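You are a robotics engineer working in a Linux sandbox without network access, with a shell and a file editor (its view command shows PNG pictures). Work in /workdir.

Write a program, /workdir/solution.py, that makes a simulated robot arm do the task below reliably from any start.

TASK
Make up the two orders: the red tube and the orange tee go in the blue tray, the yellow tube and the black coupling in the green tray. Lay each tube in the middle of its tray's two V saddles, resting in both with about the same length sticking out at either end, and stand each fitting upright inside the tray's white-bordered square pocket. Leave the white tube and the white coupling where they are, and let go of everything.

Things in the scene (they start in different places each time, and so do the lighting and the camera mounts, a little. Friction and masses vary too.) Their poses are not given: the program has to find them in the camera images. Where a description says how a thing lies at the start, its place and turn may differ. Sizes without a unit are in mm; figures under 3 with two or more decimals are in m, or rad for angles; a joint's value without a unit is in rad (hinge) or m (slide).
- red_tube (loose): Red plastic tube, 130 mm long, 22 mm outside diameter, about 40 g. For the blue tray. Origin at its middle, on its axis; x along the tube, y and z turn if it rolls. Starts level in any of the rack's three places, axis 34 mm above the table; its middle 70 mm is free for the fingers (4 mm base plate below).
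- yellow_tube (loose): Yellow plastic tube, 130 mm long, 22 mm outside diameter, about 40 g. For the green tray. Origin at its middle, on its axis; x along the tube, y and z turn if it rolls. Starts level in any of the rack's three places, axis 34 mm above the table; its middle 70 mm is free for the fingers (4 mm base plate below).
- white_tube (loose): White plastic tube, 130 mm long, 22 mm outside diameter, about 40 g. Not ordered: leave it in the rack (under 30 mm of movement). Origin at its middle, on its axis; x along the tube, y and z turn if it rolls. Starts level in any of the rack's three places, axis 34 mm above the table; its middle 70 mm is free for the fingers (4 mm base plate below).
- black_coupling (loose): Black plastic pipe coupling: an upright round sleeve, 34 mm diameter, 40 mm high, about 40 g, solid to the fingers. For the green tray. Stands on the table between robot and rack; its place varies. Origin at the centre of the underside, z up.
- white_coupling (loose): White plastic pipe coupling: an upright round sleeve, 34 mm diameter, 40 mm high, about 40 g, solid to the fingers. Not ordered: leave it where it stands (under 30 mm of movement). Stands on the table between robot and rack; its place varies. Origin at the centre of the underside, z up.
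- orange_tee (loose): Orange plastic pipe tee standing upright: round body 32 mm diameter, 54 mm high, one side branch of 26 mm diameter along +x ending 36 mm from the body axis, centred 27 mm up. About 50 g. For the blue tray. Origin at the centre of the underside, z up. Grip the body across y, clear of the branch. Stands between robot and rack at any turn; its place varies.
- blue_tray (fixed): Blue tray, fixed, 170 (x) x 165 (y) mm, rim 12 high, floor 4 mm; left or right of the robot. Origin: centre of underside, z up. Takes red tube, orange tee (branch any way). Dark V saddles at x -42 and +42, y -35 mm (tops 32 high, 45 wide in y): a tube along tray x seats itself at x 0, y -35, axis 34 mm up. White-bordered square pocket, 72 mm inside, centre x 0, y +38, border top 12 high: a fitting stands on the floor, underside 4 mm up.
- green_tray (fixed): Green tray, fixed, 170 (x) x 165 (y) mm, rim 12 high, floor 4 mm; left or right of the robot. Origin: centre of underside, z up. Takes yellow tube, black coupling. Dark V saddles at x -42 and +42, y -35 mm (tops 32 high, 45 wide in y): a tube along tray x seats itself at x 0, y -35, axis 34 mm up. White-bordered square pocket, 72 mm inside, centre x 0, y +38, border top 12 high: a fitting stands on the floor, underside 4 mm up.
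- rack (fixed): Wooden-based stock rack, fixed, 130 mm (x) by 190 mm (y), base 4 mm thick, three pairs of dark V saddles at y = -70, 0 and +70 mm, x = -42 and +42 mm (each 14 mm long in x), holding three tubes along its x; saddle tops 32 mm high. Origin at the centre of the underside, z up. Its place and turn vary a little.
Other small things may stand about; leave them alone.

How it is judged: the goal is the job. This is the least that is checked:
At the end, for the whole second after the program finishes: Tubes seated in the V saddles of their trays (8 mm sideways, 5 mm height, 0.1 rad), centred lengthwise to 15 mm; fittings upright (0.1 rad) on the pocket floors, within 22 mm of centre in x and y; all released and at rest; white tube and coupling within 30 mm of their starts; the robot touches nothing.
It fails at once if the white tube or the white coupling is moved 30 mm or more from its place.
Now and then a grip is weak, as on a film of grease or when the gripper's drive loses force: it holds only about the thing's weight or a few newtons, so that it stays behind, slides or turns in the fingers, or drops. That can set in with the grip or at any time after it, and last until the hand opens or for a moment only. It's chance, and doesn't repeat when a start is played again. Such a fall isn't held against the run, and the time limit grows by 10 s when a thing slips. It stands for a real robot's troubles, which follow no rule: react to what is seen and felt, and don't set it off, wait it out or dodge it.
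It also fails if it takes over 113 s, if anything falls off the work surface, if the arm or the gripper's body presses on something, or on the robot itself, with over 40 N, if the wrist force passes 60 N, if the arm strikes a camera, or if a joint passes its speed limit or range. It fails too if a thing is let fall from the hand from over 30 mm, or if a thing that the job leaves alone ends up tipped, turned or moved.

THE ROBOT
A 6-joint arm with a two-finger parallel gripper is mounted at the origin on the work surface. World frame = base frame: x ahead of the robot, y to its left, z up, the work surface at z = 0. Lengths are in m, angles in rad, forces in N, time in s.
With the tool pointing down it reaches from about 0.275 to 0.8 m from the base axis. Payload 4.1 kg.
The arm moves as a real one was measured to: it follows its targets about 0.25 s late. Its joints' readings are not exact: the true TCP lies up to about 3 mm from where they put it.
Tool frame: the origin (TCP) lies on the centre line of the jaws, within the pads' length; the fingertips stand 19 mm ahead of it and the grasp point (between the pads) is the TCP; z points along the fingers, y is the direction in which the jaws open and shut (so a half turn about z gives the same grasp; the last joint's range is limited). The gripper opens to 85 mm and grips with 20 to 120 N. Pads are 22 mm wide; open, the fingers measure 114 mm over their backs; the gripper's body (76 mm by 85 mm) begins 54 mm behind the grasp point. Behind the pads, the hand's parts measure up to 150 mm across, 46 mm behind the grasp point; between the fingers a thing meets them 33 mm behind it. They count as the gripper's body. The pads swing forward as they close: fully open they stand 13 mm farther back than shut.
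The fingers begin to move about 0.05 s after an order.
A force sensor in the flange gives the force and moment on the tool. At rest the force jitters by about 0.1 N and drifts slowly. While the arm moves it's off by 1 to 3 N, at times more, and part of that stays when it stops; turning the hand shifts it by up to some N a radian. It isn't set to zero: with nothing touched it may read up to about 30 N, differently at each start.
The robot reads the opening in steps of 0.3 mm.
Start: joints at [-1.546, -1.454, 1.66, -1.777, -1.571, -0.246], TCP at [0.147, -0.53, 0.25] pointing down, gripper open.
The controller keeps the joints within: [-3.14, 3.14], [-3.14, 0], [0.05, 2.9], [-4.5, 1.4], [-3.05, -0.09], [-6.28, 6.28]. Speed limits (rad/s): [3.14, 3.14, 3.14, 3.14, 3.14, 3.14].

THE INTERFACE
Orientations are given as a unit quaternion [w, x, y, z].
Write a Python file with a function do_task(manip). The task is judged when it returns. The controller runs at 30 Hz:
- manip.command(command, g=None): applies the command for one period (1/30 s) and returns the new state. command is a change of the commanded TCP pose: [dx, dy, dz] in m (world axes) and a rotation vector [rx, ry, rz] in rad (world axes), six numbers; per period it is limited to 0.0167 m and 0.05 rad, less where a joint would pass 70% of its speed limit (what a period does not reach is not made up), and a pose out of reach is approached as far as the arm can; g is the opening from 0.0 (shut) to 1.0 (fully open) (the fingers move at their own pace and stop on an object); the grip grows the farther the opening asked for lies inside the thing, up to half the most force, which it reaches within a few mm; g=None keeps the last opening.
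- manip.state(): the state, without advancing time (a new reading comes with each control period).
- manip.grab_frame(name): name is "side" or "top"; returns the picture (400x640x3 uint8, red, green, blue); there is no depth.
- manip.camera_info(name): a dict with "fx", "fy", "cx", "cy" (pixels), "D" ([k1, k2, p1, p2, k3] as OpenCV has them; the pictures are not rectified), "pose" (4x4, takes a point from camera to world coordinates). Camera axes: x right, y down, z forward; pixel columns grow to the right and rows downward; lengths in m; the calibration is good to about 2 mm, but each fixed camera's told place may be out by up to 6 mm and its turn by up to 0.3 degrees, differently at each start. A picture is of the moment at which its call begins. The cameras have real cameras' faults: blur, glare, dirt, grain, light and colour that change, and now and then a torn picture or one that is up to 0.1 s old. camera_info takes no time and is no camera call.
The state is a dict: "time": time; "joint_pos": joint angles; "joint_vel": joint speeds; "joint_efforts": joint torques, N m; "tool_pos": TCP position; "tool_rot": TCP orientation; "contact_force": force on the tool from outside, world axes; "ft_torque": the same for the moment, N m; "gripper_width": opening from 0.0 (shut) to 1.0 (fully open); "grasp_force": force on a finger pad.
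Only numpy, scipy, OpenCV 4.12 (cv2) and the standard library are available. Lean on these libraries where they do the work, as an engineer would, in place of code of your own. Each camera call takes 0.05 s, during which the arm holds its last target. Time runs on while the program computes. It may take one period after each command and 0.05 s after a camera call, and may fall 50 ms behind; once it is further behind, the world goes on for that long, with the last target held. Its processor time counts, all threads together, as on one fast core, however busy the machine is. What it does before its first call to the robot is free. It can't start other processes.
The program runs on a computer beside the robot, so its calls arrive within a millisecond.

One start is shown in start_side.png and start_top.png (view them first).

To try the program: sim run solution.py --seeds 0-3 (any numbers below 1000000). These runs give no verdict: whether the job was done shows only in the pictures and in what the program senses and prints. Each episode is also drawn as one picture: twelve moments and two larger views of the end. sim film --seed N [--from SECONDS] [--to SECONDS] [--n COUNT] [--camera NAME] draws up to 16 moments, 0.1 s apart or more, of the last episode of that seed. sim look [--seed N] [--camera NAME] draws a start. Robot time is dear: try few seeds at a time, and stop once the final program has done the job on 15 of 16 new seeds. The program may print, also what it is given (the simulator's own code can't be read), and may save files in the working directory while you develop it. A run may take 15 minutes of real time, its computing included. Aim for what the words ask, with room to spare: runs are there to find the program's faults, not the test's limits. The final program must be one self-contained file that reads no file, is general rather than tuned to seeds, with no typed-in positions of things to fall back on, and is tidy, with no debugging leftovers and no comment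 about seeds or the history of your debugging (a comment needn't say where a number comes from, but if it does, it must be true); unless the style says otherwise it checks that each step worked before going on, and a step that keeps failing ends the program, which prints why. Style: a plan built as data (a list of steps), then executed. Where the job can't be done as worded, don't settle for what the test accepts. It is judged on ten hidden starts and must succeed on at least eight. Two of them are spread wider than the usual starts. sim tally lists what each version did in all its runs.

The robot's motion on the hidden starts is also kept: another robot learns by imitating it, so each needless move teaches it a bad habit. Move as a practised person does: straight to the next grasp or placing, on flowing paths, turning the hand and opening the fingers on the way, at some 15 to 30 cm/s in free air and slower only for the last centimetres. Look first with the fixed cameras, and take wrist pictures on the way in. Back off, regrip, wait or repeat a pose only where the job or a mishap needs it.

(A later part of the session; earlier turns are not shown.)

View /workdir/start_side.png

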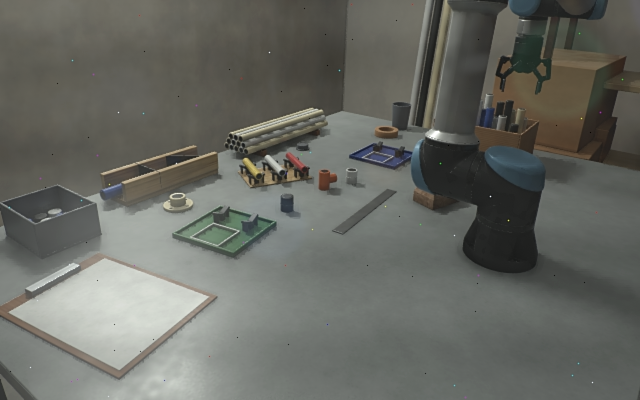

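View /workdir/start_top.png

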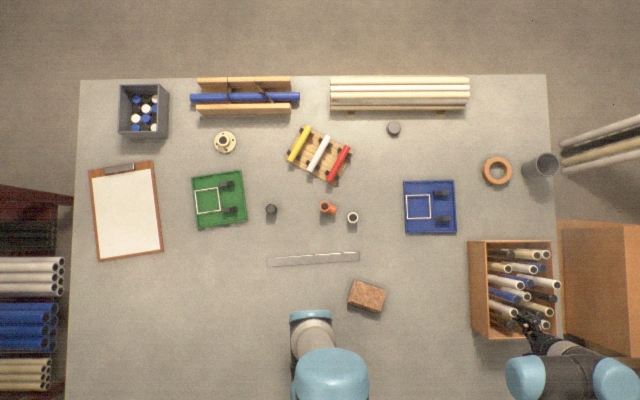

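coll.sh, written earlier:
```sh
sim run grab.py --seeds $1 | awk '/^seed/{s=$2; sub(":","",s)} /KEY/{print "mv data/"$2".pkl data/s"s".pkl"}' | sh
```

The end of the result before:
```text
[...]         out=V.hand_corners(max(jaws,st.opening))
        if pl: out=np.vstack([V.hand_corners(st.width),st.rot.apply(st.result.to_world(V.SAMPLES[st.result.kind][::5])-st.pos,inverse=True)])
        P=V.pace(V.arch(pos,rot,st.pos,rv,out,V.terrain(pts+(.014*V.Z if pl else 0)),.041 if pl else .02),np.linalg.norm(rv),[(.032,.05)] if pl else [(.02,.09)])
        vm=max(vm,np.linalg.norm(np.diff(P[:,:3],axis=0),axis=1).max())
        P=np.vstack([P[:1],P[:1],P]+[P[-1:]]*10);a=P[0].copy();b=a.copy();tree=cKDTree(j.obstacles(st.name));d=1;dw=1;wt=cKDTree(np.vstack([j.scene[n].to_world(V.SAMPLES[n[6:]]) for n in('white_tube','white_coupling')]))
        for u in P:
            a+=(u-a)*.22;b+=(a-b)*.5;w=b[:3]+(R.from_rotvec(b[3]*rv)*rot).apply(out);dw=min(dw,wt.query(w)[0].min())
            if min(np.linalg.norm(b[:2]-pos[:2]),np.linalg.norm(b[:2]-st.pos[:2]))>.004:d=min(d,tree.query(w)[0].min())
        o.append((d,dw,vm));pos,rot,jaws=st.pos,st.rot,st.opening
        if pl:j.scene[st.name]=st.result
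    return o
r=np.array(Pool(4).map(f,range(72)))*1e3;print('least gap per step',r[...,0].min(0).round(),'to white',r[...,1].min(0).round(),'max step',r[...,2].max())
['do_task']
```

```bash
cd /workdir && cat tp.py | head -40; sed -i "s/'rb'))));pos,rot/'rb'))));j.survey(None);pos,rot/; s/dw=min(dw,wt.query(w)\[0\].min())/dw=min(dw,wt.query(w if pl else b[:3]+(R.from_rotvec(b[3]*rv)*rot).apply(V.hand_corners(st.opening)))[0].min())/" pc.py && python3 pc.py
sed -i 's/Job.__init__/Job.survey/g' hook3.py hook4.py; sim tally | tail -30
```

```text
import os; os.environ['OPENBLAS_NUM_THREADS']='1'
import pickle,sys,time,numpy as np,cv2
import solution as V
class M:
    def __init__(s,d):s.d=d;s.i={'top':0,'side':0}
    def state(s):return s.d['state']
    def camera_info(s,n):return s.d['info'][n]
    def grab_frame(s,n):s.i[n]+=1;return s.d[n][(s.i[n]-1)%3]
if __name__=='__main__':
  T=[]
  for s in range(int(sys.argv[1]),int(sys.argv[2])):
    d=pickle.load(open(f'data/s{s}.pkl','rb'));t=time.process_time();j=V.Job(M(d));t1=time.process_time();p=j.plan();t2=time.process_time()
    sc=dict(j.scene);o=''
    for st in p[:-1]:
        g=V.clearance(st,V.obstacles(sc,j.clutter,[st.name]))
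        o+=(' | %s z%.0f o%.0f'%(st.name[:3],st.pos[2]*1e3,st.opening*1e3) if st.action=='pick' else ' >')+' y%.0f g%.0f'%(np.degrees(V.heading(st.rot.apply(V.X))),g*1e3)
        if st.result:sc[st.name]=st.result
    print(s,'%.2f %.2f'%(t1-t,t2-t1),o)
    im=d['top'][0][...,::-1].copy()
    if len(j.clutter):
      for u,v in j.cameras['top'].project(j.clutter*(1,1,.3)).round().astype(int):
        if 0<=v<400:im[v,u]=im[v,u]//2+np.array((127,0,127),np.uint8)
    T.append(im[80:330,120:520])
  for b in range(len(T)//24): cv2.imwrite(f'm_top{b}.png',np.vstack([np.hstack(T[24*b+i:24*b+i+4]) for i in range(0,24,4)]))
least gap per step [20. 23. 20. 25. 17. 19. 18. 25.] to white [11. 14.  8. 14. 18. 25. 15. 18.] max step 10.471830480567602
versions 1-5: 74 runs
version 6, dev.py: 4 runs, on seeds 2-3,28-29; peak wrist force 44 N, highest fall 0 mm, largest shift of a thing to be left alone 0 mm
version 7, dev.py: 1 runs, on seeds 2; peak wrist force 19 N, highest fall 0 mm, largest shift of a thing to be left alone 0 mm
version 8, dev.py: 1 runs, on seeds 4; peak wrist force 9 N, highest fall 30 mm, largest shift of a thing to be left alone 0 mm
version 9, dev.py: 2 runs, on seeds 5-6; peak wrist force 65 N, highest fall 49 mm, largest shift of a thing to be left alone 0 mm
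version 10, dev.py: 2 runs, on seeds 6-7; peak wrist force 20 N, highest fall 41 mm, largest shift of a thing to be left alone 1 mm
version 11, dev.py: 1 runs, on seeds 9; peak wrist force 14 N, highest fall 49 mm, largest shift of a thing to be left alone 0 mm
version 12, dev.py: 1 runs, on seeds 10; peak wrist force 8 N, highest fall 0 mm, largest shift of a thing to be left alone 0 mm
version 13, dev.py: 1 runs, on seeds 10; peak wrist force 20 N, highest fall 0 mm, largest shift of a thing to be left alone 0 mm
version 14, dev.py: 1 runs, on seeds 56; peak wrist force 65 N, highest fall 0 mm, largest shift of a thing to be left alone 0 mm
version 15, dev.py: 1 runs, on seeds 2; peak wrist force 40 N, highest fall 1 mm, largest shift of a thing to be left alone 0 mm
version 16, dev.py: 1 runs, on seeds 56; peak wrist force 28 N, highest fall 10 mm, largest shift of a thing to be left alone 0 mm
version 17, dev.py: 1 runs, on seeds 56; peak wrist force 39 N, highest fall 8 mm, largest shift of a thing to be left alone 0 mm
The program as it stands hasn't run.
```

```bash
cd /workdir && sim run solution.py --seeds 100-103; ls -t pics | head -4
```

```text
seed 100: ran (32.22 s, 1.56 s of it while the program computed)
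  peaks (forces smoothed over 0.04 s; joint_speed as a share of its limit): {'wrist_N': 16.2, 'joint_speed': 0.24}
  printed:
    place yellow_tube: it was not felt to touch down
    Both orders are made up.
seed 101: ran (26.45 s, 1.15 s of it while the program computed)
  peaks (forces smoothed over 0.04 s; joint_speed as a share of its limit): {'wrist_N': 14.19, 'joint_speed': 0.4}
  printed:
    Both orders are made up.
seed 102: ran (29.18 s, 1.22 s of it while the program computed)
  peaks (forces smoothed over 0.04 s; joint_speed as a share of its limit): {'wrist_N': 15.39, 'joint_speed': 0.3}
  printed:
    Both orders are made up.
seed 103: ran (6.63 s, 2.53 s of it while the program computed)
  peaks (forces smoothed over 0.04 s; joint_speed as a share of its limit): {'wrist_N': 0.94, 'joint_speed': 0.19}
  printed:
    survey orders: no room for the fingers around the red_tube
    recover orders: no room for the fingers around the yellow_tube
    recover orders: no room for the fingers around the yellow_tube
    recover orders: no room for the fingers around the yellow_tube
    Stopped: recover orders keeps failing: no room for the fingers around the yellow_tube
seed 100 drawn, picture: /workdir/pics/film_95_100.png
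seed 101 drawn, picture: /workdir/pics/film_95_101.png
seed 102 drawn, picture: /workdir/pics/film_95_102.png
seed 103 drawn, picture: /workdir/pics/film_95_103.png
4 run
film_95_103.png
film_95_102.png
film_95_101.png
film_95_100.png
```

View /workdir/pics/film_95_103.png

View /workdir/pics/film_95_100.png

```bash
cd /workdir && ls; grep -l "data/" *.py; cat grab*.py 2>/dev/null | head -30
```

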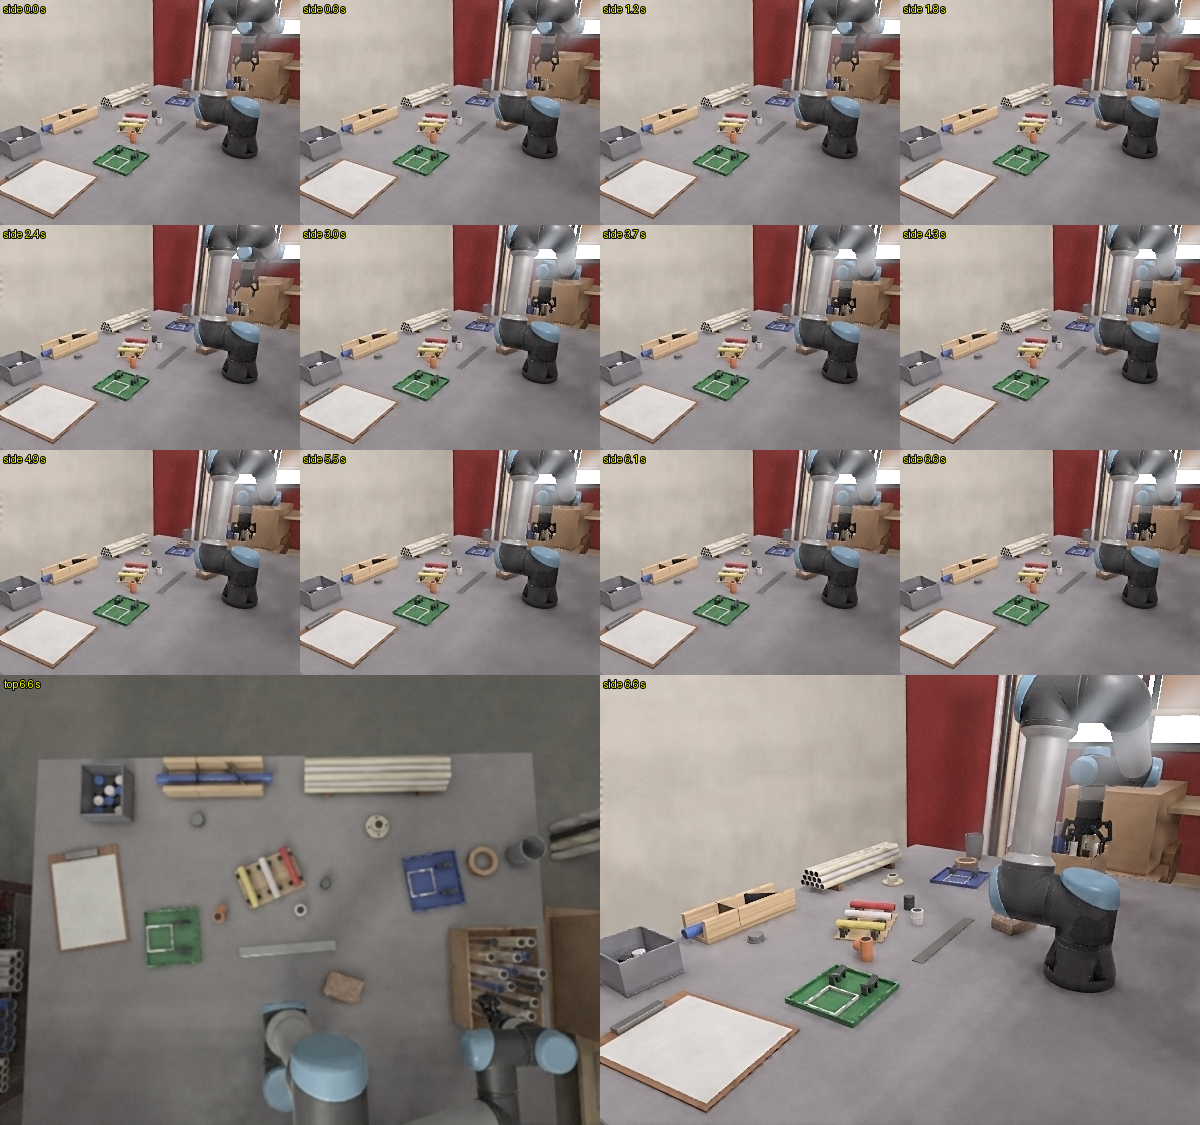

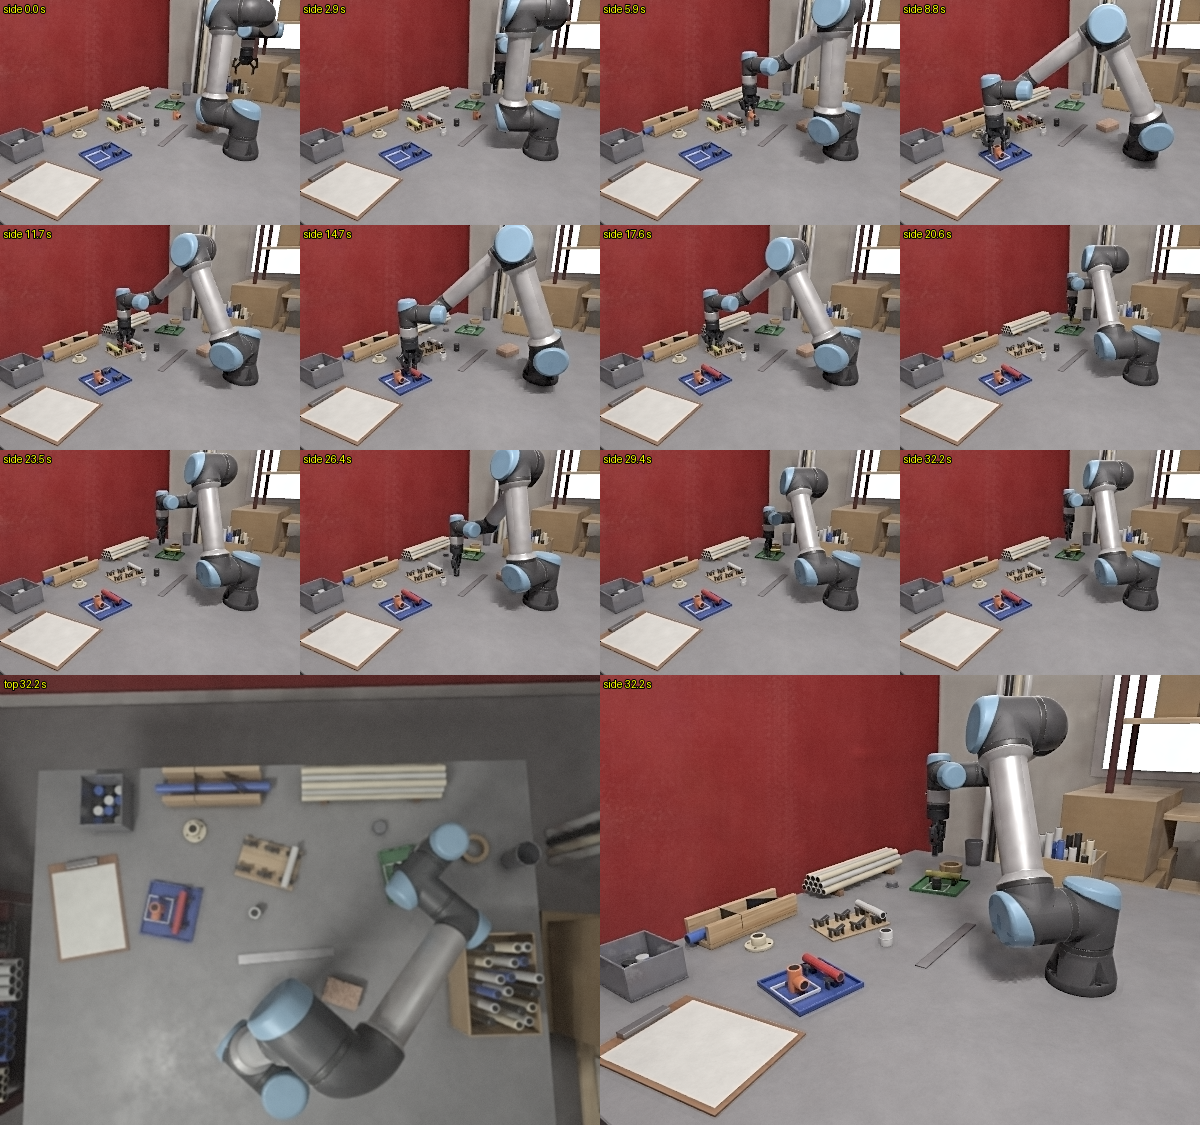

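```text
bo.py
bo2.py
coll.sh
data
dev.py
dev.sh
dev_tail.py
ed.py
exp.pkl
exp.py
exp_tail.py
fr.py
fz.py
grab.py
hook1.py
hook2.py
hook3.py
hook4.py
hook5.py
logs
m_side0.png
m_side1.png
m_side2.png
m_side3.png
m_side4.png
m_side5.png
m_top0.png
m_top1.png
m_top2.png
m_top3.png
m_top4.png
m_top5.png
mont.py
out.txt
pc.py
pics
pl.py
rl.py
sh.py
solution.py
solution_before_tidy.bak
st.py
start_side.png
start_top.png
tp.py
ts.py
tv.py
v56.py
vis.py
xc.py
z.png
z.py
z56.png
bo.py
fz.py
grab.py
mont.py
pc.py
sh.py
tp.py
ts.py
tv.py
v56.py
xc.py
z.py
import numpy as np, pickle, time, os
def do_task(manip):
    d={'info':{n:manip.camera_info(n) for n in('top','side')},'state':manip.state(),'top':[],'side':[]}
    for i in range(3):
        for n in('top','side'): d[n].append(manip.grab_frame(n))
    k='%.6f'%np.array(d['info']['top']['pose'])[0,3]
    print('KEY',k)
    pickle.dump(d,open('data/%s.pkl'%k,'wb'))
```

```bash
cd /workdir && cat coll.sh; cat vis.py; sh coll.sh 103-103 >/dev/null; ls data | grep 103; cat > d1.py <<'EOF'
from tp import *
s=sys.argv[1]
d=pickle.load(open(f'data/s{s}.pkl','rb'));j=V.Job(M(d));j.survey(None)
for n,t in j.scene.items():print(n,(t.pos*1e3).round(1),round(t.yaw,2))
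print(len(j.clutter))
T=[]
for c in('top','side'):
    im=cv2.resize(d[c][0][...,::-1],None,fx=4,fy=4,interpolation=cv2.INTER_CUBIC)
    for t in j.scene.values():
        for sol in V.MODELS[t.kind][:1]:
            for _,p in V.outlines(j.cameras[c],t,sol)[:2]: cv2.polylines(im,[((p+.5)*4).astype(np.int32)],True,(0,255,0),1)
    for u,v in (j.cameras[c].project(j.clutter*(1,1,.3))*4).astype(int): cv2.circle(im,(u,v),1,(255,0,255))
    T.append(im[400:1080,520:2000] if c=='top' else im[600:1280,600:2080])
cv2.imwrite('z.png',np.vstack(T))
try: print([(s.action,s.name) for s in j.plan()])
except V.StepFailed as e:print(e)
EOF
python3 d1.py 103
```

View /workdir/z.png

```text
sim run grab.py --seeds $1 | awk '/^seed/{s=$2; sub(":","",s)} /KEY/{print "mv data/"$2".pkl data/s"s".pkl"}' | sh
"""Make up two orders of plumbing parts: a tube and a fitting for each of two trays.

Solid models of the things are fitted to both fixed cameras' pictures, a plan is
built as a list of steps, and each step is carried out and checked in turn.
Lengths are in m, angles in rad, forces in N and times in s.
"""
from dataclasses import dataclass, replace
from itertools import permutations, product

import cv2
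import numpy as np
from scipy.ndimage import gaussian_filter1d
from scipy.optimize import least_squares
from scipy.spatial.transform import Rotation

cv2.setNumThreads(1)

ORDERS = {"red_tube": "blue_tray", "orange_tee": "blue_tray",
          "yellow_tube": "green_tray", "black_coupling": "green_tray"}

TUBE_RADIUS, TUBE_LENGTH = 0.011, 0.130
FLOOR = 0.004                               # tray floor and rack base
SEAT = np.array([0.0, -0.035, 0.034])       # a seated tube's middle, in its tray
POCKET = np.array([0.0, 0.038, FLOOR])      # middle of the pocket's floor
RACK_PLACES = (-0.070, 0.0, 0.070)
DIAMETER = {"tube": 0.022, "coupling": 0.034, "tee": 0.032}
HEIGHT = {"coupling": 0.040, "tee": 0.054}
CLEAR_HALF_WIDTH = 0.44                     # tall stores stand farther to the sides than this
X, Y, Z = np.eye(3)


class StepFailed(Exception):
    """A step did not have its intended result."""


def turn(yaw):
    return Rotation.from_rotvec(yaw * Z)


def heading(vector):
    return float(np.arctan2(vector[1], vector[0]))


def wrap(angle, period=2 * np.pi):
    return (angle + period / 2) % period - period / 2


# ---------------------------------------------------------------- solid models
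# A model is a list of solids. A solid is a list of convex pieces in drawing
# order, each (label, corner points, outward normal if it is a one-sided face).

def box(label, centre, size):
    return label, np.add(centre, np.array(list(product((-0.5, 0.5), repeat=3))) * size), None


def circle(centre, axis, radius):
    angles = np.linspace(0, 2 * np.pi, 16, endpoint=False)[:, None]
    return centre + radius * (np.cos(angles) * np.roll(axis, 1) + np.sin(angles) * np.roll(axis, 2))


def pipe(axis, start, end, radius):
    """A cylinder with a dark bore at both ends."""
    pieces = [("body", np.vstack([circle(s * axis, axis, radius) for s in (start, end)]), None)]
    for s, normal in ((start, -axis), (end, axis)):
        pieces += [("rim", circle(s * axis, axis, radius), normal),
                   ("bore", circle(s * axis, axis, 0.72 * radius), normal)]
    return pieces


def saddles(y):
    solids = []
    for x in (-0.042, 0.042):
        halves = [[(x + dx, y + side * dy, z) for dx in (-0.007, 0.007)
                   for dy, z in ((0, FLOOR), (0, 0.020), (0.021, 0.032), (0.021, FLOOR))]
                  for side in (-1, 1)]
        solids.append([("saddle", np.array(half), None) for half in halves])
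    return solids


def tray_model():
    plate = [box("body", (0, 0, 0.006), (0.170, 0.165, 0.012))]
    for side in (-0.038, 0.038):
        plate += [box("border", (side, POCKET[1], 0.008), (0.004, 0.080, 0.008)),
                  box("border", (0, POCKET[1] + side, 0.008), (0.080, 0.004, 0.008))]
    plate.append(box("body", (0, 0.0805, 0.006), (0.170, 0.004, 0.012)))
    return [plate] + saddles(SEAT[1])


def tee_model():
    body, branch = pipe(Z, -0.027, 0.027, 0.016), pipe(X, 0.0, 0.036, 0.013)
    return [branch[:1] + body + branch[3:]]


# Loose things are modelled about their middle, fixed ones about their underside.
MODELS = {
    "tube": [pipe(X, -TUBE_LENGTH / 2, TUBE_LENGTH / 2, TUBE_RADIUS)],
    "coupling": [pipe(Z, -0.020, 0.020, 0.017)],
    "tee": tee_model(),
    "tray": tray_model(),
    "rack": [[box("body", (0, 0, FLOOR / 2), (0.130, 0.190, FLOOR))]]
            + [solid for y in RACK_PLACES for solid in saddles(y)],
}


@dataclass
class Thing:
    name: str
    pos: np.ndarray
    rot: Rotation
    shadow: np.ndarray = None               # where a point's shadow falls, per unit of its height

    @property
    def kind(self):
        return self.name.split("_")[-1]

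    @property
    def colour(self):
        return self.name.split("_")[0]

    @property
    def yaw(self):
        return heading(self.rot.apply(X))

    @property
    def axis(self):
        return self.rot.apply(X if self.kind == "tube" else Z)

    def to_world(self, points):
        return self.pos + self.rot.apply(points)

    def to_local(self, points):
        return self.rot.apply(points - self.pos, inverse=True)

    def moved(self, twist):
        return replace(self, pos=self.pos + twist[:3], rot=Rotation.from_rotvec(twist[3:]) * self.rot)


# --------------------------------------------------------------------- cameras

PICTURE_SHAPE = (400, 640)
CELL = 0.003                                # grid of the bird's-eye maps
GRID = np.stack(np.meshgrid(np.arange(0.15, 0.86, CELL), np.arange(-0.62, 0.62, CELL),
                            indexing="ij"), axis=-1)
IN_REACH = np.abs(np.linalg.norm(GRID, axis=-1) - 0.535) < 0.285
# Colour: hue and its tolerance in degrees, and the chroma that counts as fully coloured.
HUES = {"red": (358, 13, 0.30), "orange": (20, 11, 0.30), "yellow": (54, 15, 0.20),
        "green": (128, 40, 0.10), "blue": (228, 25, 0.16)}


class Camera:
    def __init__(self, info):
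        self.matrix = np.array([[info["fx"], 0, info["cx"]], [0, info["fy"], info["cy"]], [0, 0, 1]])
        self.distortion = np.array(info["D"], float)
        self.told_pose = np.array(info["pose"], float)
        self.correct(np.zeros(6))

    def correct(self, twist):
        """Take the mount to be shifted and turned by twist from its told pose."""
        self.pos = self.told_pose[:3, 3] + twist[:3]
        inverse = (Rotation.from_rotvec(twist[3:]) * Rotation.from_matrix(self.told_pose[:3, :3])).inv()
        self.rvec, self.tvec = inverse.as_rotvec(), -inverse.apply(self.pos)

    def project(self, points):
        points = np.ascontiguousarray(points, float)
        pixels = cv2.projectPoints(points.reshape(-1, 3), self.rvec, self.tvec, self.matrix, self.distortion)[0]
        return pixels.reshape(points.shape[:-1] + (2,))

    def birds_eye(self, image, height):
        """Resample a picture on GRID, in the level plane at the given height."""
        rot = cv2.Rodrigues(self.rvec)[0]
        cell_to_ray = np.column_stack([CELL * rot[:, 1], CELL * rot[:, 0],
                                       rot @ [*GRID[0, 0], height] + self.tvec])
        maps = cv2.initUndistortRectifyMap(self.matrix, self.distortion, np.linalg.inv(cell_to_ray),
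                                           np.eye(3), GRID.shape[1::-1], cv2.CV_32FC1)
        return cv2.remap(image, *maps, cv2.INTER_LINEAR)


def arm_mask(camera, tcp):
    """The pixels that the arm hides when its tool points down at tcp."""
    upper_arm, forearm, wrist_offset, wrist_length, tool_length = 0.425, 0.392, 0.133, 0.100, 0.254
    ahead, left = turn(heading(tcp) - np.arcsin(wrist_offset / np.hypot(*tcp[:2]))).apply([X, Y])
    shoulder, wrist3 = 0.1625 * Z, tcp + tool_length * Z
    wrist2 = wrist3 - wrist_length * ahead
    wrist1 = wrist2 - wrist_offset * left
    span = np.linalg.norm(wrist1 - shoulder)
    rise = (np.arcsin((wrist1 - shoulder)[2] / span)
            + np.arccos(min(1, (upper_arm ** 2 + span ** 2 - forearm ** 2) / (2 * upper_arm * span))))
    elbow = shoulder + upper_arm * (np.cos(rise) * ahead + np.sin(rise) * Z)
    links = [(tcp + 0.02 * Z, wrist3 + 0.03 * Z, 0.050), (tcp + 0.05 * Z, tcp + 0.07 * Z, 0.068),
             (wrist3, wrist2 - 0.03 * ahead, 0.050), (wrist2, wrist1 - 0.03 * left, 0.050),
             (wrist1, elbow, 0.050), (elbow - 0.02 * left, elbow + 0.16 * left, 0.075),
             (elbow + 0.138 * left, shoulder + 0.138 * left, 0.062),
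             (shoulder, shoulder + 0.16 * left, 0.078), (0 * Z, shoulder, 0.080)]
    mask = np.zeros(PICTURE_SHAPE, np.uint8)
    for start, end, radius in links:
        centres = np.linspace(start, end, 14)
        depths = (centres - camera.pos) @ camera.told_pose[:3, 2]
        for (u, v), depth in zip(camera.project(centres), depths):
            cv2.circle(mask, (round(u), round(v)), round(camera.matrix[0, 0] * radius / depth), 1, -1)
    return mask


class View:
    """One camera's picture, cleaned and balanced so that the table is grey."""

    def __init__(self, camera, frames, tcp):
        self.camera = camera
        self.unhidden = 1 - arm_mask(camera, tcp)
        balanced = []
        for frame in frames:
            table = np.median(camera.birds_eye(frame, 0.0)[::4, ::4][IN_REACH[::4, ::4]], axis=0)
            balanced.append(cv2.transform(frame.astype(np.float32), np.diag(1 / np.maximum(table, 1))))
        a, b, c = balanced                  # the median of three drops a torn picture
        self.rgb = np.maximum(np.minimum(a, b), np.minimum(np.maximum(a, b), c))
        self.hue, saturation, self.value = cv2.split(
            cv2.cvtColor(cv2.GaussianBlur(self.rgb, (0, 0), 0.7), cv2.COLOR_RGB2HSV))
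        self.chroma = saturation * self.value
        coarse = cv2.medianBlur(cv2.convertScaleAbs(self.value[::2, ::2], alpha=100), 21)
        self.shade = self.value / np.maximum(cv2.resize(coarse, self.value.shape[::-1]), 5) * 100

    def likeness(self, colour):
        """How much each pixel looks like the colour, from 0 to 1."""
        if colour in HUES:
            hue, tolerance, full = HUES[colour]
            off = np.abs(self.hue - hue)
            off = np.minimum(off, 360 - off) / tolerance
            return np.clip(2.5 - 2 * off, 0, 1) * np.clip(1.5 * self.chroma / full - 0.5, 0, 1)
        return np.clip(1 - self.shade, 0, 1) * np.clip(2 - self.chroma / 0.12, 0, 1)


# --------------------------------------------------------------- model fitting

# Brightness counts less than colour, which glare and shade disturb less.
FEATURES = np.array([[0.2, 0.2, 0.2], [1, -1, 0], [0, 1, -1]]).T
EDGE_BLUR = 0.75                            # pixels
SLIDE, PLANAR, FREE = (0, 1), (0, 1, 5), (0, 1, 2, 3, 4, 5)


def hull(pixels):
    return pixels[cv2.convexHull(pixels.astype(np.float32), returnPoints=False)[:, 0]]


def outlines(camera, thing, solid):
    """The labelled polygons as which a solid of the thing appears."""
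    eye = thing.to_local(camera.pos)
    pieces = [piece for piece in solid if piece[2] is None or (eye - piece[1][0]) @ piece[2] > 0]
    pixels = camera.project(thing.to_world(np.vstack([piece[1] for piece in pieces])))
    ends = np.cumsum([len(piece[1]) for piece in pieces])
    return [((thing.name, piece[0]), hull(own)) for piece, own in zip(pieces, np.split(pixels, ends))]


def shadows(camera, thing):
    """The labelled polygons as which the thing's shadow appears, if the light is known."""
    if thing.shadow is None:
        return []
    bodies = [thing.to_world(corners) for label, corners, _ in MODELS[thing.kind][0] if label == "body"]
    return [("shadow", hull(camera.project(body + body[:, 2:] * (thing.shadow - Z)))) for body in bodies]


def silhouette(view, things, margin=0):
    mask = np.zeros(view.value.shape, np.uint8)
    for thing in things:
        for solid in MODELS[thing.kind]:
            for _, polygon in outlines(view.camera, thing, solid):
                cv2.fillConvexPoly(mask, np.round(polygon * 16).astype(np.int32), 1, shift=4)
    return cv2.dilate(mask, cv2.getStructuringElement(cv2.MORPH_ELLIPSE, (2 * margin + 1,) * 2))


def exposure(view, thing):
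    """The share of a thing that the arm does not hide."""
    return cv2.mean(view.unhidden, silhouette(view, [thing]))[0]


def paint(layers, polygons, pixels):
    """Lay soft-edged polygons over layers, a dict of each label's share of each pixel."""
    for label, polygon in polygons:
        edges = np.roll(polygon, -1, axis=0) - polygon
        normals = edges[:, ::-1] * (1, -1) / (np.hypot(*edges.T)[:, None] + 1e-9)
        outside = (normals @ pixels - (normals * polygon).sum(axis=1)[:, None]).max(axis=0)
        clear = 0.5 + 0.5 * np.tanh(outside / EDGE_BLUR)
        layers = {key: share * clear for key, share in layers.items()}
        layers[label] = layers.get(label, 0) + 1 - clear
    return layers


class Patch:
    """The pixels around some poses of one thing, and what else is known to show in them."""

    def __init__(self, view, poses, scene, margin=3):
        self.camera, thing = view.camera, poses[0]
        found = cv2.findNonZero(silhouette(view, poses, margin) * view.unhidden)
        spots = np.zeros((1, 2), int) if found is None else found[:, 0]
        self.pixels = np.ascontiguousarray(spots.T, float)
        self.features = view.rgb[spots[:, 1], spots[:, 0]] @ FEATURES
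        behind, before = [], []
        for other in scene:
            for index, solid in enumerate(MODELS[other.kind] if other.name != thing.name else []):
                polygons = [(label, p) for label, p in outlines(self.camera, other, solid)
                            if (p.max(axis=0) > spots.min(axis=0)).all() and (p.min(axis=0) < spots.max(axis=0)).all()]
                depth = self.depth(other, index)
                (behind if depth >= self.depth(thing, 0) else before).append((depth, polygons))
        ones = np.ones(len(spots))
        u, v = (spots - spots.mean(axis=0)).T / 10
        self.backdrop = paint({"table": ones, "u": u, "v": v},
                              [p for _, ps in sorted(behind, key=lambda item: -item[0]) for p in ps], self.pixels)
        self.visible = paint({"open": ones}, [p for _, ps in before for p in ps], self.pixels)["open"]

    def depth(self, thing, index):
        """Drawing order: plates lie under everything and tubes lie over their saddles."""
        if index == 0 and thing.kind in ("tray", "rack"):
            return np.inf
        middle = thing.to_world(MODELS[thing.kind][index][0][1].mean(axis=0))
        return np.linalg.norm(middle - self.camera.pos) - (0.045 if thing.kind == "tube" else 0)

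    def residual(self, thing):
        """What the model leaves unexplained when each of its labels takes its best colour."""
        polygons = []
        if thing is not None:
            polygons = shadows(self.camera, thing) + [
                polygon for solid in MODELS[thing.kind] for polygon in outlines(self.camera, thing, solid)]
        shares = np.array(list(paint(self.backdrop, polygons, self.pixels).values())) * self.visible
        seen = self.features * self.visible[:, None]
        colours = np.linalg.solve(shares @ shares.T + 1e-3 * np.eye(len(shares)), shares @ seen)
        error = shares.T @ colours - seen
        return (error / (1 + (error ** 2).sum(axis=1, keepdims=True) / 0.15 ** 2) ** 0.25).ravel()

    def cost(self, thing):
        return np.sum(self.residual(thing) ** 2) + 0.02

    def explained(self, thing):
        """The share of the patch's unexplained detail that the thing accounts for."""
        return max(0.0, 1 - self.cost(thing) / self.cost(None))


def fit(views, thing, scene, freedoms, margin=3):
    """Refine a pose, in the given degrees of freedom, to explain the views best."""
    patches = [Patch(view, [thing], scene, margin) for view in views]
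    basis = np.diag([0.003] * 3 + [0.1] * 3)[list(freedoms)]
    noises = [np.sqrt(patch.cost(thing) / len(patch.features)) for patch in patches]

    def residual(x):
        moved = thing.moved(x @ basis)
        return np.concatenate([patch.residual(moved) / noise for patch, noise in zip(patches, noises)] + [0.2 * x])

    return thing.moved(least_squares(residual, np.zeros(len(basis)), ftol=1e-3, max_nfev=12).x @ basis)


def likeliest(views, poses, scene, margin=3):
    """Of several poses of one thing, the one that explains the views best."""
    patches = [Patch(view, poses, scene, margin) for view in views]
    return min(poses, key=lambda pose: np.prod([patch.cost(pose) for patch in patches]))


# -------------------------------------------------------------- finding things

def peaks(score, count, spacing=0.03):
    """Grid cells of the highest separate maxima of a bird's-eye map."""
    score = np.where(IN_REACH, score, -9).astype(np.float32)
    cells = []
    for _ in range(count):
        column, row = cv2.minMaxLoc(score)[3]
        cells.append((row, column))
        cv2.circle(score, (column, row), round(spacing / CELL), -9, -1)
    return cells


def footprint_filter(kind, rot):
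    """A kernel giving the mean inside a thing's footprint less the mean just around it."""
    pieces = [rot.apply(corners)[:, 1::-1] / CELL for label, corners, _ in MODELS[kind][0] if label == "body"]
    half = int(max(np.abs(piece).max() for piece in pieces)) + 5
    inside = np.zeros((2 * half + 1,) * 2, np.uint8)
    for piece in pieces:
        cv2.fillConvexPoly(inside, cv2.convexHull(np.round((piece + half) * 16).astype(np.int32)), 1, shift=4)
    around = cv2.dilate(inside, np.ones((7, 7), np.uint8)) - inside
    return (inside / inside.sum() - around / around.sum()).astype(np.float32)


def standing_out(side, colour, height):
    """For each cell of GRID, how much a fitting-sized blob there stands out in the side view."""
    likeness = side.likeness(colour) ** 2
    distance = np.linalg.norm(GRID - side.camera.pos[:2], axis=-1)
    size = side.camera.matrix[0, 0] * DIAMETER["coupling"] / np.hypot(distance, side.camera.pos[2])
    score = 0
    for width in range(7, 24, 4):
        blob = 1.3 * cv2.blur(likeness, (width, width + 2)) - cv2.blur(likeness, (2 * width + 1,) * 2)
        score = score + side.camera.birds_eye(blob, height) * np.maximum(1 - np.abs(size - width) / 4, 0)
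    return np.maximum(score, 0) + 0.05


def search(top, name, height, yaws, count=1, lean=Rotation.identity(), weight=1.0):
    """The best matches, from above, of a thing's colour and footprint, as (score, thing)."""
    colour, kind = name.split("_")
    ground = top.camera.birds_eye(top.likeness(colour), height)
    rots = [turn(yaw) * lean for yaw in yaws]
    scores = np.array([cv2.filter2D(ground, -1, footprint_filter(kind, rot)) for rot in rots])
    best = scores.max(axis=0) * weight
    return [(best[cell], Thing(name, np.array([*GRID[cell], height]), rots[scores[:, cell[0], cell[1]].argmax()]))
            for cell in peaks(best, count)]


def covered(thing, half_size):
    """The cells of GRID within a rectangle about a thing."""
    local = (GRID - thing.pos[:2]) @ turn(thing.yaw).as_matrix()[:2, :2]
    return (np.abs(local[..., 0]) < half_size[0]) & (np.abs(local[..., 1]) < half_size[1])


def evidence(view, things):
    """For each pose of one thing, how much of its silhouette has the thing's colour."""
    likeness = view.likeness(things[0].colour)
    return np.array([cv2.mean(likeness, silhouette(view, [thing]))[0] for thing in things])


def require(score, least, name):
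    if score < least:
        raise StepFailed(f"cannot see the {name} (match {score:.2f})")


def find_tray(top, name):
    (score, tray), = search(top, name, 0.010, np.arange(0, np.pi / 2, np.pi / 18))
    require(score, 0.15, name)
    turns = [tray.moved(np.array([0, 0, -0.010, 0, 0, k * np.pi / 2])) for k in range(4)]
    return fit([top], likeliest([top], turns, []), [], PLANAR)


def find_stock(top):
    """The rack and its three tubes."""
    tubes, yaws, near = [], np.arange(-np.pi / 2, np.pi / 2, np.pi / 18), np.abs(GRID[..., 1]) < CLEAR_HALF_WIDTH
    for name in ("red_tube", "yellow_tube"):
        (score, tube), = search(top, name, SEAT[2], yaws, weight=near)
        require(score, 0.08, name)
        DBG.append((name,score))
        tubes.append(fit([top], tube, [], PLANAR))
        yaws, near = [tubes[0].yaw], covered(tubes[0], (0.03, 0.15))
    red, yellow = tubes
    rot = turn(red.yaw + wrap(yellow.yaw - red.yaw, np.pi) / 2)
    middle, across = (red.pos + yellow.pos) / 2, rot.apply(Y) * RACK_PLACES[2]
    if np.linalg.norm(red.pos - yellow.pos) > 1.5 * RACK_PLACES[2]:
        layouts = [(middle, middle)]
    else:
        layouts = [(middle + 0.5 * side * across, middle + 1.5 * side * across) for side in (-1, 1)]
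    layouts = [(Thing("rack", centre * (1, 1, 0), rot), Thing("white_tube", spare, rot)) for centre, spare in layouts]
    wood = top.rgb[..., 0] - top.rgb[..., 2]
    rack, white = max(layouts, key=lambda layout: cv2.mean(wood, silhouette(top, layout[:1]))[0])
    rack = fit([top], rack, [red, yellow, white], PLANAR)
    return [rack] + [fit([top], tube, [rack], PLANAR) for tube in (red, yellow, white)]


def align_side(side, things):
    """Turn the side camera so that the things, as found from above, fall on their colours."""
    reach, total = 12, 0
    for thing in things:
        mask = silhouette(side, [thing])
        u, v, width, height = cv2.boundingRect(mask)
        if width:
            area = np.pad(side.likeness(thing.colour), reach)[v:v + height + 2 * reach, u:u + width + 2 * reach]
            shape = mask[v:v + height, u:u + width].astype(np.float32)
            total = total + cv2.matchTemplate(area, shape / shape.sum(), cv2.TM_CCORR)
    du, dv = (np.array(cv2.minMaxLoc(total)[3]) - reach) / side.camera.matrix[0, 0]
    side.camera.correct(np.r_[0, 0, 0, side.camera.told_pose[:3, :3] @ (dv, -du, 0)])


def find_white_coupling(top, allowed):
    """It shows from above as a dark bore in a ring that is brighter than the table around."""
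    ground = top.camera.birds_eye(top.value - top.chroma, HEIGHT["coupling"])
    radius = np.hypot(*np.mgrid[-12:13, -12:13]) * CELL

    def mean(inner, outer):
        ring = ((radius >= inner) & (radius < outer)).astype(np.float32)
        return cv2.filter2D(ground, -1, ring / ring.sum())

    bore, rim, around = mean(0, 0.009), mean(0.013, 0.017), mean(0.022, 0.034)
    table = top.camera.birds_eye(top.value / np.maximum(top.shade, 1e-3), HEIGHT["coupling"])
    tint = cv2.blur(top.camera.birds_eye(top.chroma, HEIGHT["coupling"]), (15, 15))
    score = (rim - bore + rim - around) / np.maximum(table, 0.3) - 2 * tint
    cell, c2 = peaks(score * allowed, 2)
    DBG.append(('wc',score[cell],score[c2]))
    return Thing("white_coupling", np.array([*GRID[cell], HEIGHT["coupling"] / 2]), turn(0))


def find_light(top, fitting, scene):
    """The way shadows fall, judged from that of a standing fitting."""
    options = [replace(fitting, shadow=turn(k * np.pi / 10).apply(length * X))
               for k in range(20) for length in (0.3, 0.7)]
    return likeliest([top], options, scene, margin=7).shadow


def spun(tee):
    """A tee in twelve turns about the middle of its footprint."""
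    middle = tee.to_world(0.010 * X)
    rots = [turn(k * np.pi / 6) * tee.rot for k in range(12)]
    return [replace(tee, pos=middle - rot.apply(0.010 * X), rot=rot) for rot in rots]


def along_sight(thing, camera):
    """A thing at a row of places nearer to and farther from a camera."""
    away = turn(heading(thing.pos - camera.pos)).apply(X)
    return [replace(thing, pos=thing.pos + step * away) for step in np.arange(-0.020, 0.036, 0.004)]


def find_tee(views, scene, allowed):
    (top, side), height = views, HEIGHT["tee"] / 2
    weight = allowed * standing_out(side, "orange", height)
    (score, tee), = search(top, "orange_tee", height, np.arange(12) * np.pi / 6, weight=weight)
    require(score, 0.02, tee.name)
    return fit(views, likeliest(views, spun(tee), scene), scene, PLANAR)


def find_black_coupling(views, scene, allowed, shadow):
    """Shadows and grey things look much like it, so several dark blobs are tried against its model."""
    (top, side), height = views, HEIGHT["coupling"] / 2
    blobs = search(top, "black_coupling", height, [0], 5, weight=allowed * standing_out(side, "black", height))
    rated = []
    for score, blob in blobs:
        if score > 0.3 * blobs[0][0]:
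            thing = fit(views, likeliest(views, along_sight(replace(blob, shadow=shadow), side.camera), scene), scene, SLIDE)
            shares = np.array([Patch(view, [thing], scene).explained(thing) for view in views])
            rated.append((np.sqrt(score) * np.prod(shares + 0.1), thing))
            DBG.append(('bl',score*10,*shares,rated[-1][0]*10,*(thing.pos[:2]*1e3).round()))
    score, thing = max(rated, key=lambda item: item[0], default=(0, None))
    require(score, 0.015, "black_coupling")
    return thing


def reconcile(cameras, things, pixels, pixel_spread):
    """Adjust both mounts, within their tolerances, and the things' places until the views agree."""
    mount_spread = np.array([0.003] * 3 + [0.002] * 3)
    places = np.array([thing.pos for thing in things])

    def apply(x):
        for camera, twist in zip(cameras, x[:12].reshape(2, 6)):
            camera.correct(twist * mount_spread)
        return places + 0.003 * np.pad(x[12:].reshape(-1, 2), ((0, 0), (0, 1)))

    def residual(x):
        points = apply(x)
        errors = np.ravel([(camera.project(points) - seen) / pixel_spread for camera, seen in zip(cameras, pixels)])
        return np.r_[x[:12], errors / (1 + errors ** 2 / 4) ** 0.3]

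    x=least_squares(residual, np.zeros(12 + 2 * len(things)), ftol=1e-4).x
    points = apply(x)
    RES.append((x[:12]*np.tile(mount_spread,2),np.array([camera.project(points) - seen for camera, seen in zip(cameras, pixels)]),points-places))
    return {thing.name: replace(thing, pos=point) for thing, point in zip(things, points)}

DBG=[];RES=[]
def survey(top, side):
    """Find everything as it stands at the start; gives a dict of things by name."""
    trays = [find_tray(top, name) for name in ("blue_tray", "green_tray")]
    rack, *tubes = find_stock(top)
    align_side(side, trays + tubes[:2])
    things = trays + [rack] + tubes
    beside = [fit([side], thing, things, SLIDE) for thing in things]
    pixels = [view.camera.project([thing.pos for thing in seen]) for view, seen in ((top, things), (side, beside))]
    spread = [[(0.2 if thing.colour in HUES else 0.6) / (exposure(side, thing) ** 2 + 0.01)] for thing in things]
    scene = reconcile([top.camera, side.camera], things, pixels, np.array(spread))
    bare = (np.abs(GRID[..., 1]) < CLEAR_HALF_WIDTH) & ~covered(scene["rack"], (0.070, 0.100))
    bare &= GRID[..., 0] < scene["rack"].pos[0] + 0.12      # fittings stand between robot and rack
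    for tray in trays:
        bare &= ~covered(scene[tray.name], (0.09, 0.09))
    views, known = [top, side], scene.values()
    scene["orange_tee"] = find_tee(views, known, bare)
    bare &= ~covered(scene["orange_tee"], (0.025, 0.025))
    scene["white_coupling"] = fit([top], find_white_coupling(top, bare), known, SLIDE)
    bare &= ~covered(scene["white_coupling"], (0.025, 0.025))
    shadow = find_light(top, scene["white_coupling"], known)
    scene["black_coupling"] = find_black_coupling(views, known, bare, shadow)
    for name in ("orange_tee", "white_coupling", "black_coupling"):
        thing = replace(scene[name], shadow=shadow)
        if name == "orange_tee":
            thing = fit(views, likeliest(views, spun(thing), known), known, PLANAR)
        else:
            thing = fit(views, thing, known, SLIDE)
        scene[name] = replace(thing, shadow=None)
        CHK.append([(fit([v],thing,known,SLIDE).pos-thing.pos)[:2]*1e3 for v in views])
    return scene
CHK=[]
s103.pkl
blue_tray [ 539.9 -451.1    0. ] 0.16
green_tray [376.4 359.    0. ] 0.08
rack [557.8  53.3   0. ] 0.39
red_tube [584.5  -4.7  34. ] 0.39
yellow_tube [562.1  22.8  34. ] 0.4
white_tube [531.4 109.6  34. ] 0.4
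orange_tee [435.  209.5  27. ] -0.19
white_coupling [452.7 -35.4  20. ] 0.0
black_coupling [ 532.2 -113.6   20. ] 0.0
4777
no room for the fingers around the red_tube
```

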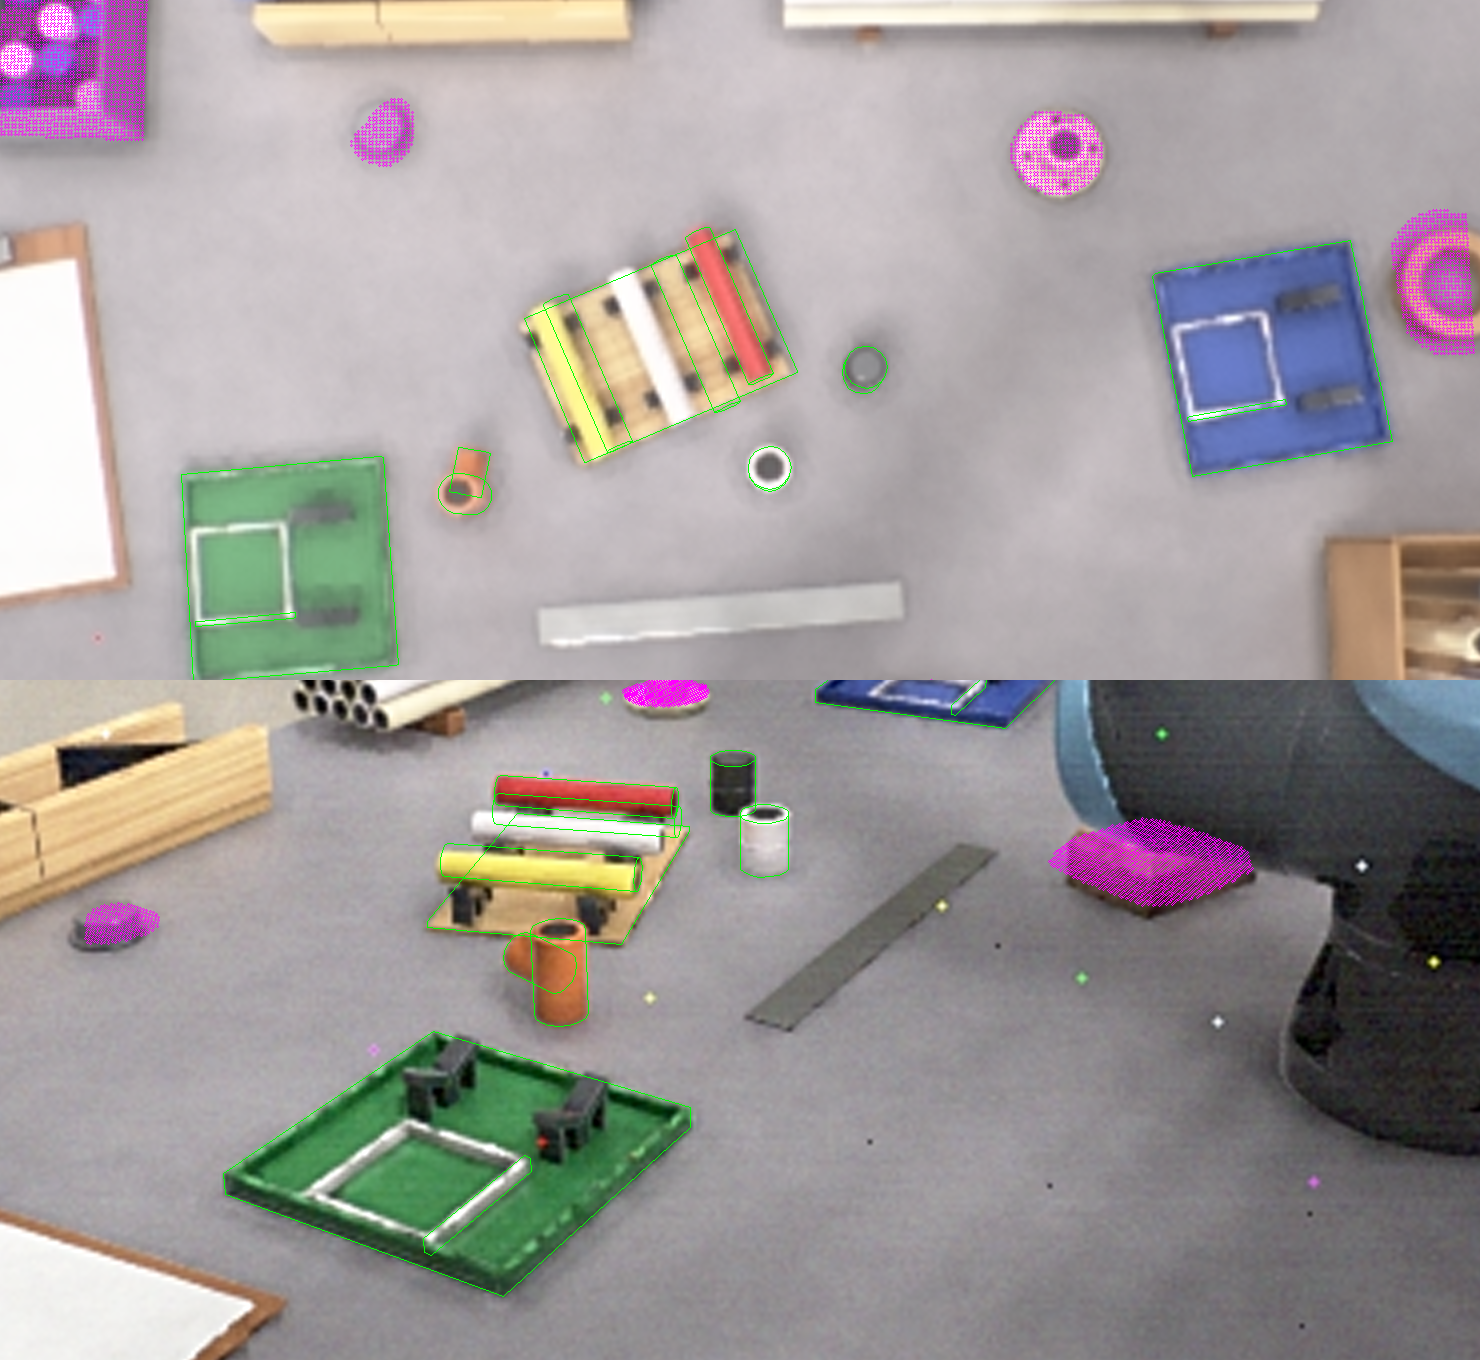

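```bash
cd /workdir && cat > aug.py <<'EOF'
from tp import *
from multiprocessing import Pool
import glob
S=sorted(int(p[6:-4]) for p in glob.glob('data/s*.pkl'))
def run(d):
    j=V.Job(M(d))
    try: j.survey(None);j.plan()
    except V.StepFailed as e: return str(e)
    return {n:(t.pos,t.yaw) for n,t in j.scene.items()}
def cmp(a,b):
    if isinstance(b,str): return b
    if isinstance(a,str): return 'REF '+a
    o=[]
    for n in a:
        dp=np.linalg.norm(a[n][0]-b[n][0])*1e3;dy=abs(V.wrap(a[n][1]-b[n][1],np.pi if n[-4:] in('tube','rack') else 2*np.pi))
        if dp>3 or dy>(.2 if 'tee' in n else .04):o.append('%s %.1f %.2f'%(n,dp,dy))
    return '; '.join(o)
def f(a):
    s,k=a;d=pickle.load(open(f'data/s{s}.pkl','rb'));r=np.random.default_rng(s*100+k);G=[]
    if k:
        for c in('top','side'):
            m=np.median(d[c][0][150:300,200:440]);g=r.uniform(*[(165,200),(55,90)][(k%3==0) if c=='top' else int(r.integers(2))])/m*r.uniform(.94,1.06,3);G.append(round(m*g.mean()))
            d[c]=[np.clip(x*g+r.normal(0,1.5,x.shape),0,255).astype(np.uint8) for x in d[c]]
    return run(d),G
if __name__=='__main__':
    P=Pool(4)
    if sys.argv[1]=='ref':
        pickle.dump(dict(zip(S,[x[0] for x in P.map(f,[(s,0) for s in S])])),open('ref.pkl','wb'))
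        m=np.array([[np.median(pickle.load(open(f'data/s{s}.pkl','rb'))[c][0][150:300,200:440]) for c in('top','side')] for s in S]);print(np.percentile(m,[0,5,50,95,100],axis=0),m[S.index(103)])
    else:
        ref=pickle.load(open('ref.pkl','rb'));A=[(s,int(k)) for k in sys.argv[1:] for s in S if s in ref];n=0
        for a,(b,G) in zip(A,P.map(f,A)):
            c=cmp(ref[a[0]],b)
            if c:print(a,G,c);n+=1
        print(n,'of',len(A))
EOF
python3 aug.py ref && python3 - <<'EOF'
from ed import rep,between
between('def find_stock(top):','def align_side(','''def find_red_tube(top):
    yaws, near = np.arange(-np.pi / 2, np.pi / 2, np.pi / 18), np.abs(GRID[..., 1]) < CLEAR_HALF_WIDTH
    (score, tube), = search(top, "red_tube", SEAT[2], yaws, weight=near)
    require(score, 0.08, tube.name)
    return fit([top], tube, [], PLANAR)


def find_stock(views, red):
    """The rack and its three tubes, in whichever arrangement around the red tube shows the right colours."""
    def layout(places):
        rack = Thing("rack", red.to_world(-places[0] * Y) * (1, 1, 0), red.rot)
        return [rack] + [Thing(name, rack.to_world((0, place, SEAT[2])), red.rot)
                         for name, place in zip(("red_tube", "yellow_tube", "white_tube"), places)]

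    def agreement(things):
        tints = {"rack": (1, 0, -1), "red": (1, -1, 0), "yellow": (0, 1, -1), "white": (0, 0, 0.5)}
        return sum(np.dot(cv2.mean(view.rgb, silhouette(view, [thing]))[:3], tints[thing.colour])
                   for view in views for thing in things)

    rack, *tubes = max(map(layout, permutations(RACK_PLACES)), key=agreement)
    rack = fit(views[:1], rack, tubes, PLANAR)
    tubes = [fit(views[:1], tube, [rack], PLANAR) for tube in tubes]
    for tube in tubes:
        if np.abs(rack.to_local(tube.pos)[1] - RACK_PLACES).min() > 0.010:
            raise StepFailed(f"the {tube.name} is not seen in any of the rack's places")
    return [rack] + tubes


''')
rep('''    rack, *tubes = find_stock(top)
    align_side(side, trays + tubes[:2])
    things = trays + [rack] + tubes
''','''    red = find_red_tube(top)
    align_side(side, trays + [red])
    things = trays + find_stock([top, side], red)
''')
EOF
time python3 aug.py 0 1 2 3
```

```text
[[132.  111. ]
 [135.6 118.2]
 [154.  168. ]
 [224.4 215. ]
 [241.  237. ]] [179. 150.]
(29, 0) [] white_tube 6.7 0.00
(47, 0) [] white_tube 3.3 0.00
(103, 0) [] REF no room for the fingers around the red_tube
(29, 1) [184, 170] white_tube 6.7 0.00
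(47, 1) [167, 177] white_tube 3.0 0.00
(103, 1) [187, 186] REF no room for the fingers around the red_tube
(15, 2) [187, 58] yellow_tube 3.1 0.00
(20, 2) [198, 183] white_tube 3.6 0.00
(29, 2) [164, 202] white_tube 7.9 0.00
(40, 2) [183, 178] white_tube 4.2 0.00
(103, 2) [182, 92] REF no room for the fingers around the red_tube
(9, 3) [61, 90] white_coupling 472.2 0.00
(40, 3) [57, 70] white_tube 5.0 0.00
(103, 3) [56, 63] REF no room for the fingers around the red_tube
14 of 292

real	2m3.507s
user	7m41.853s
sys	0m2.465s
```

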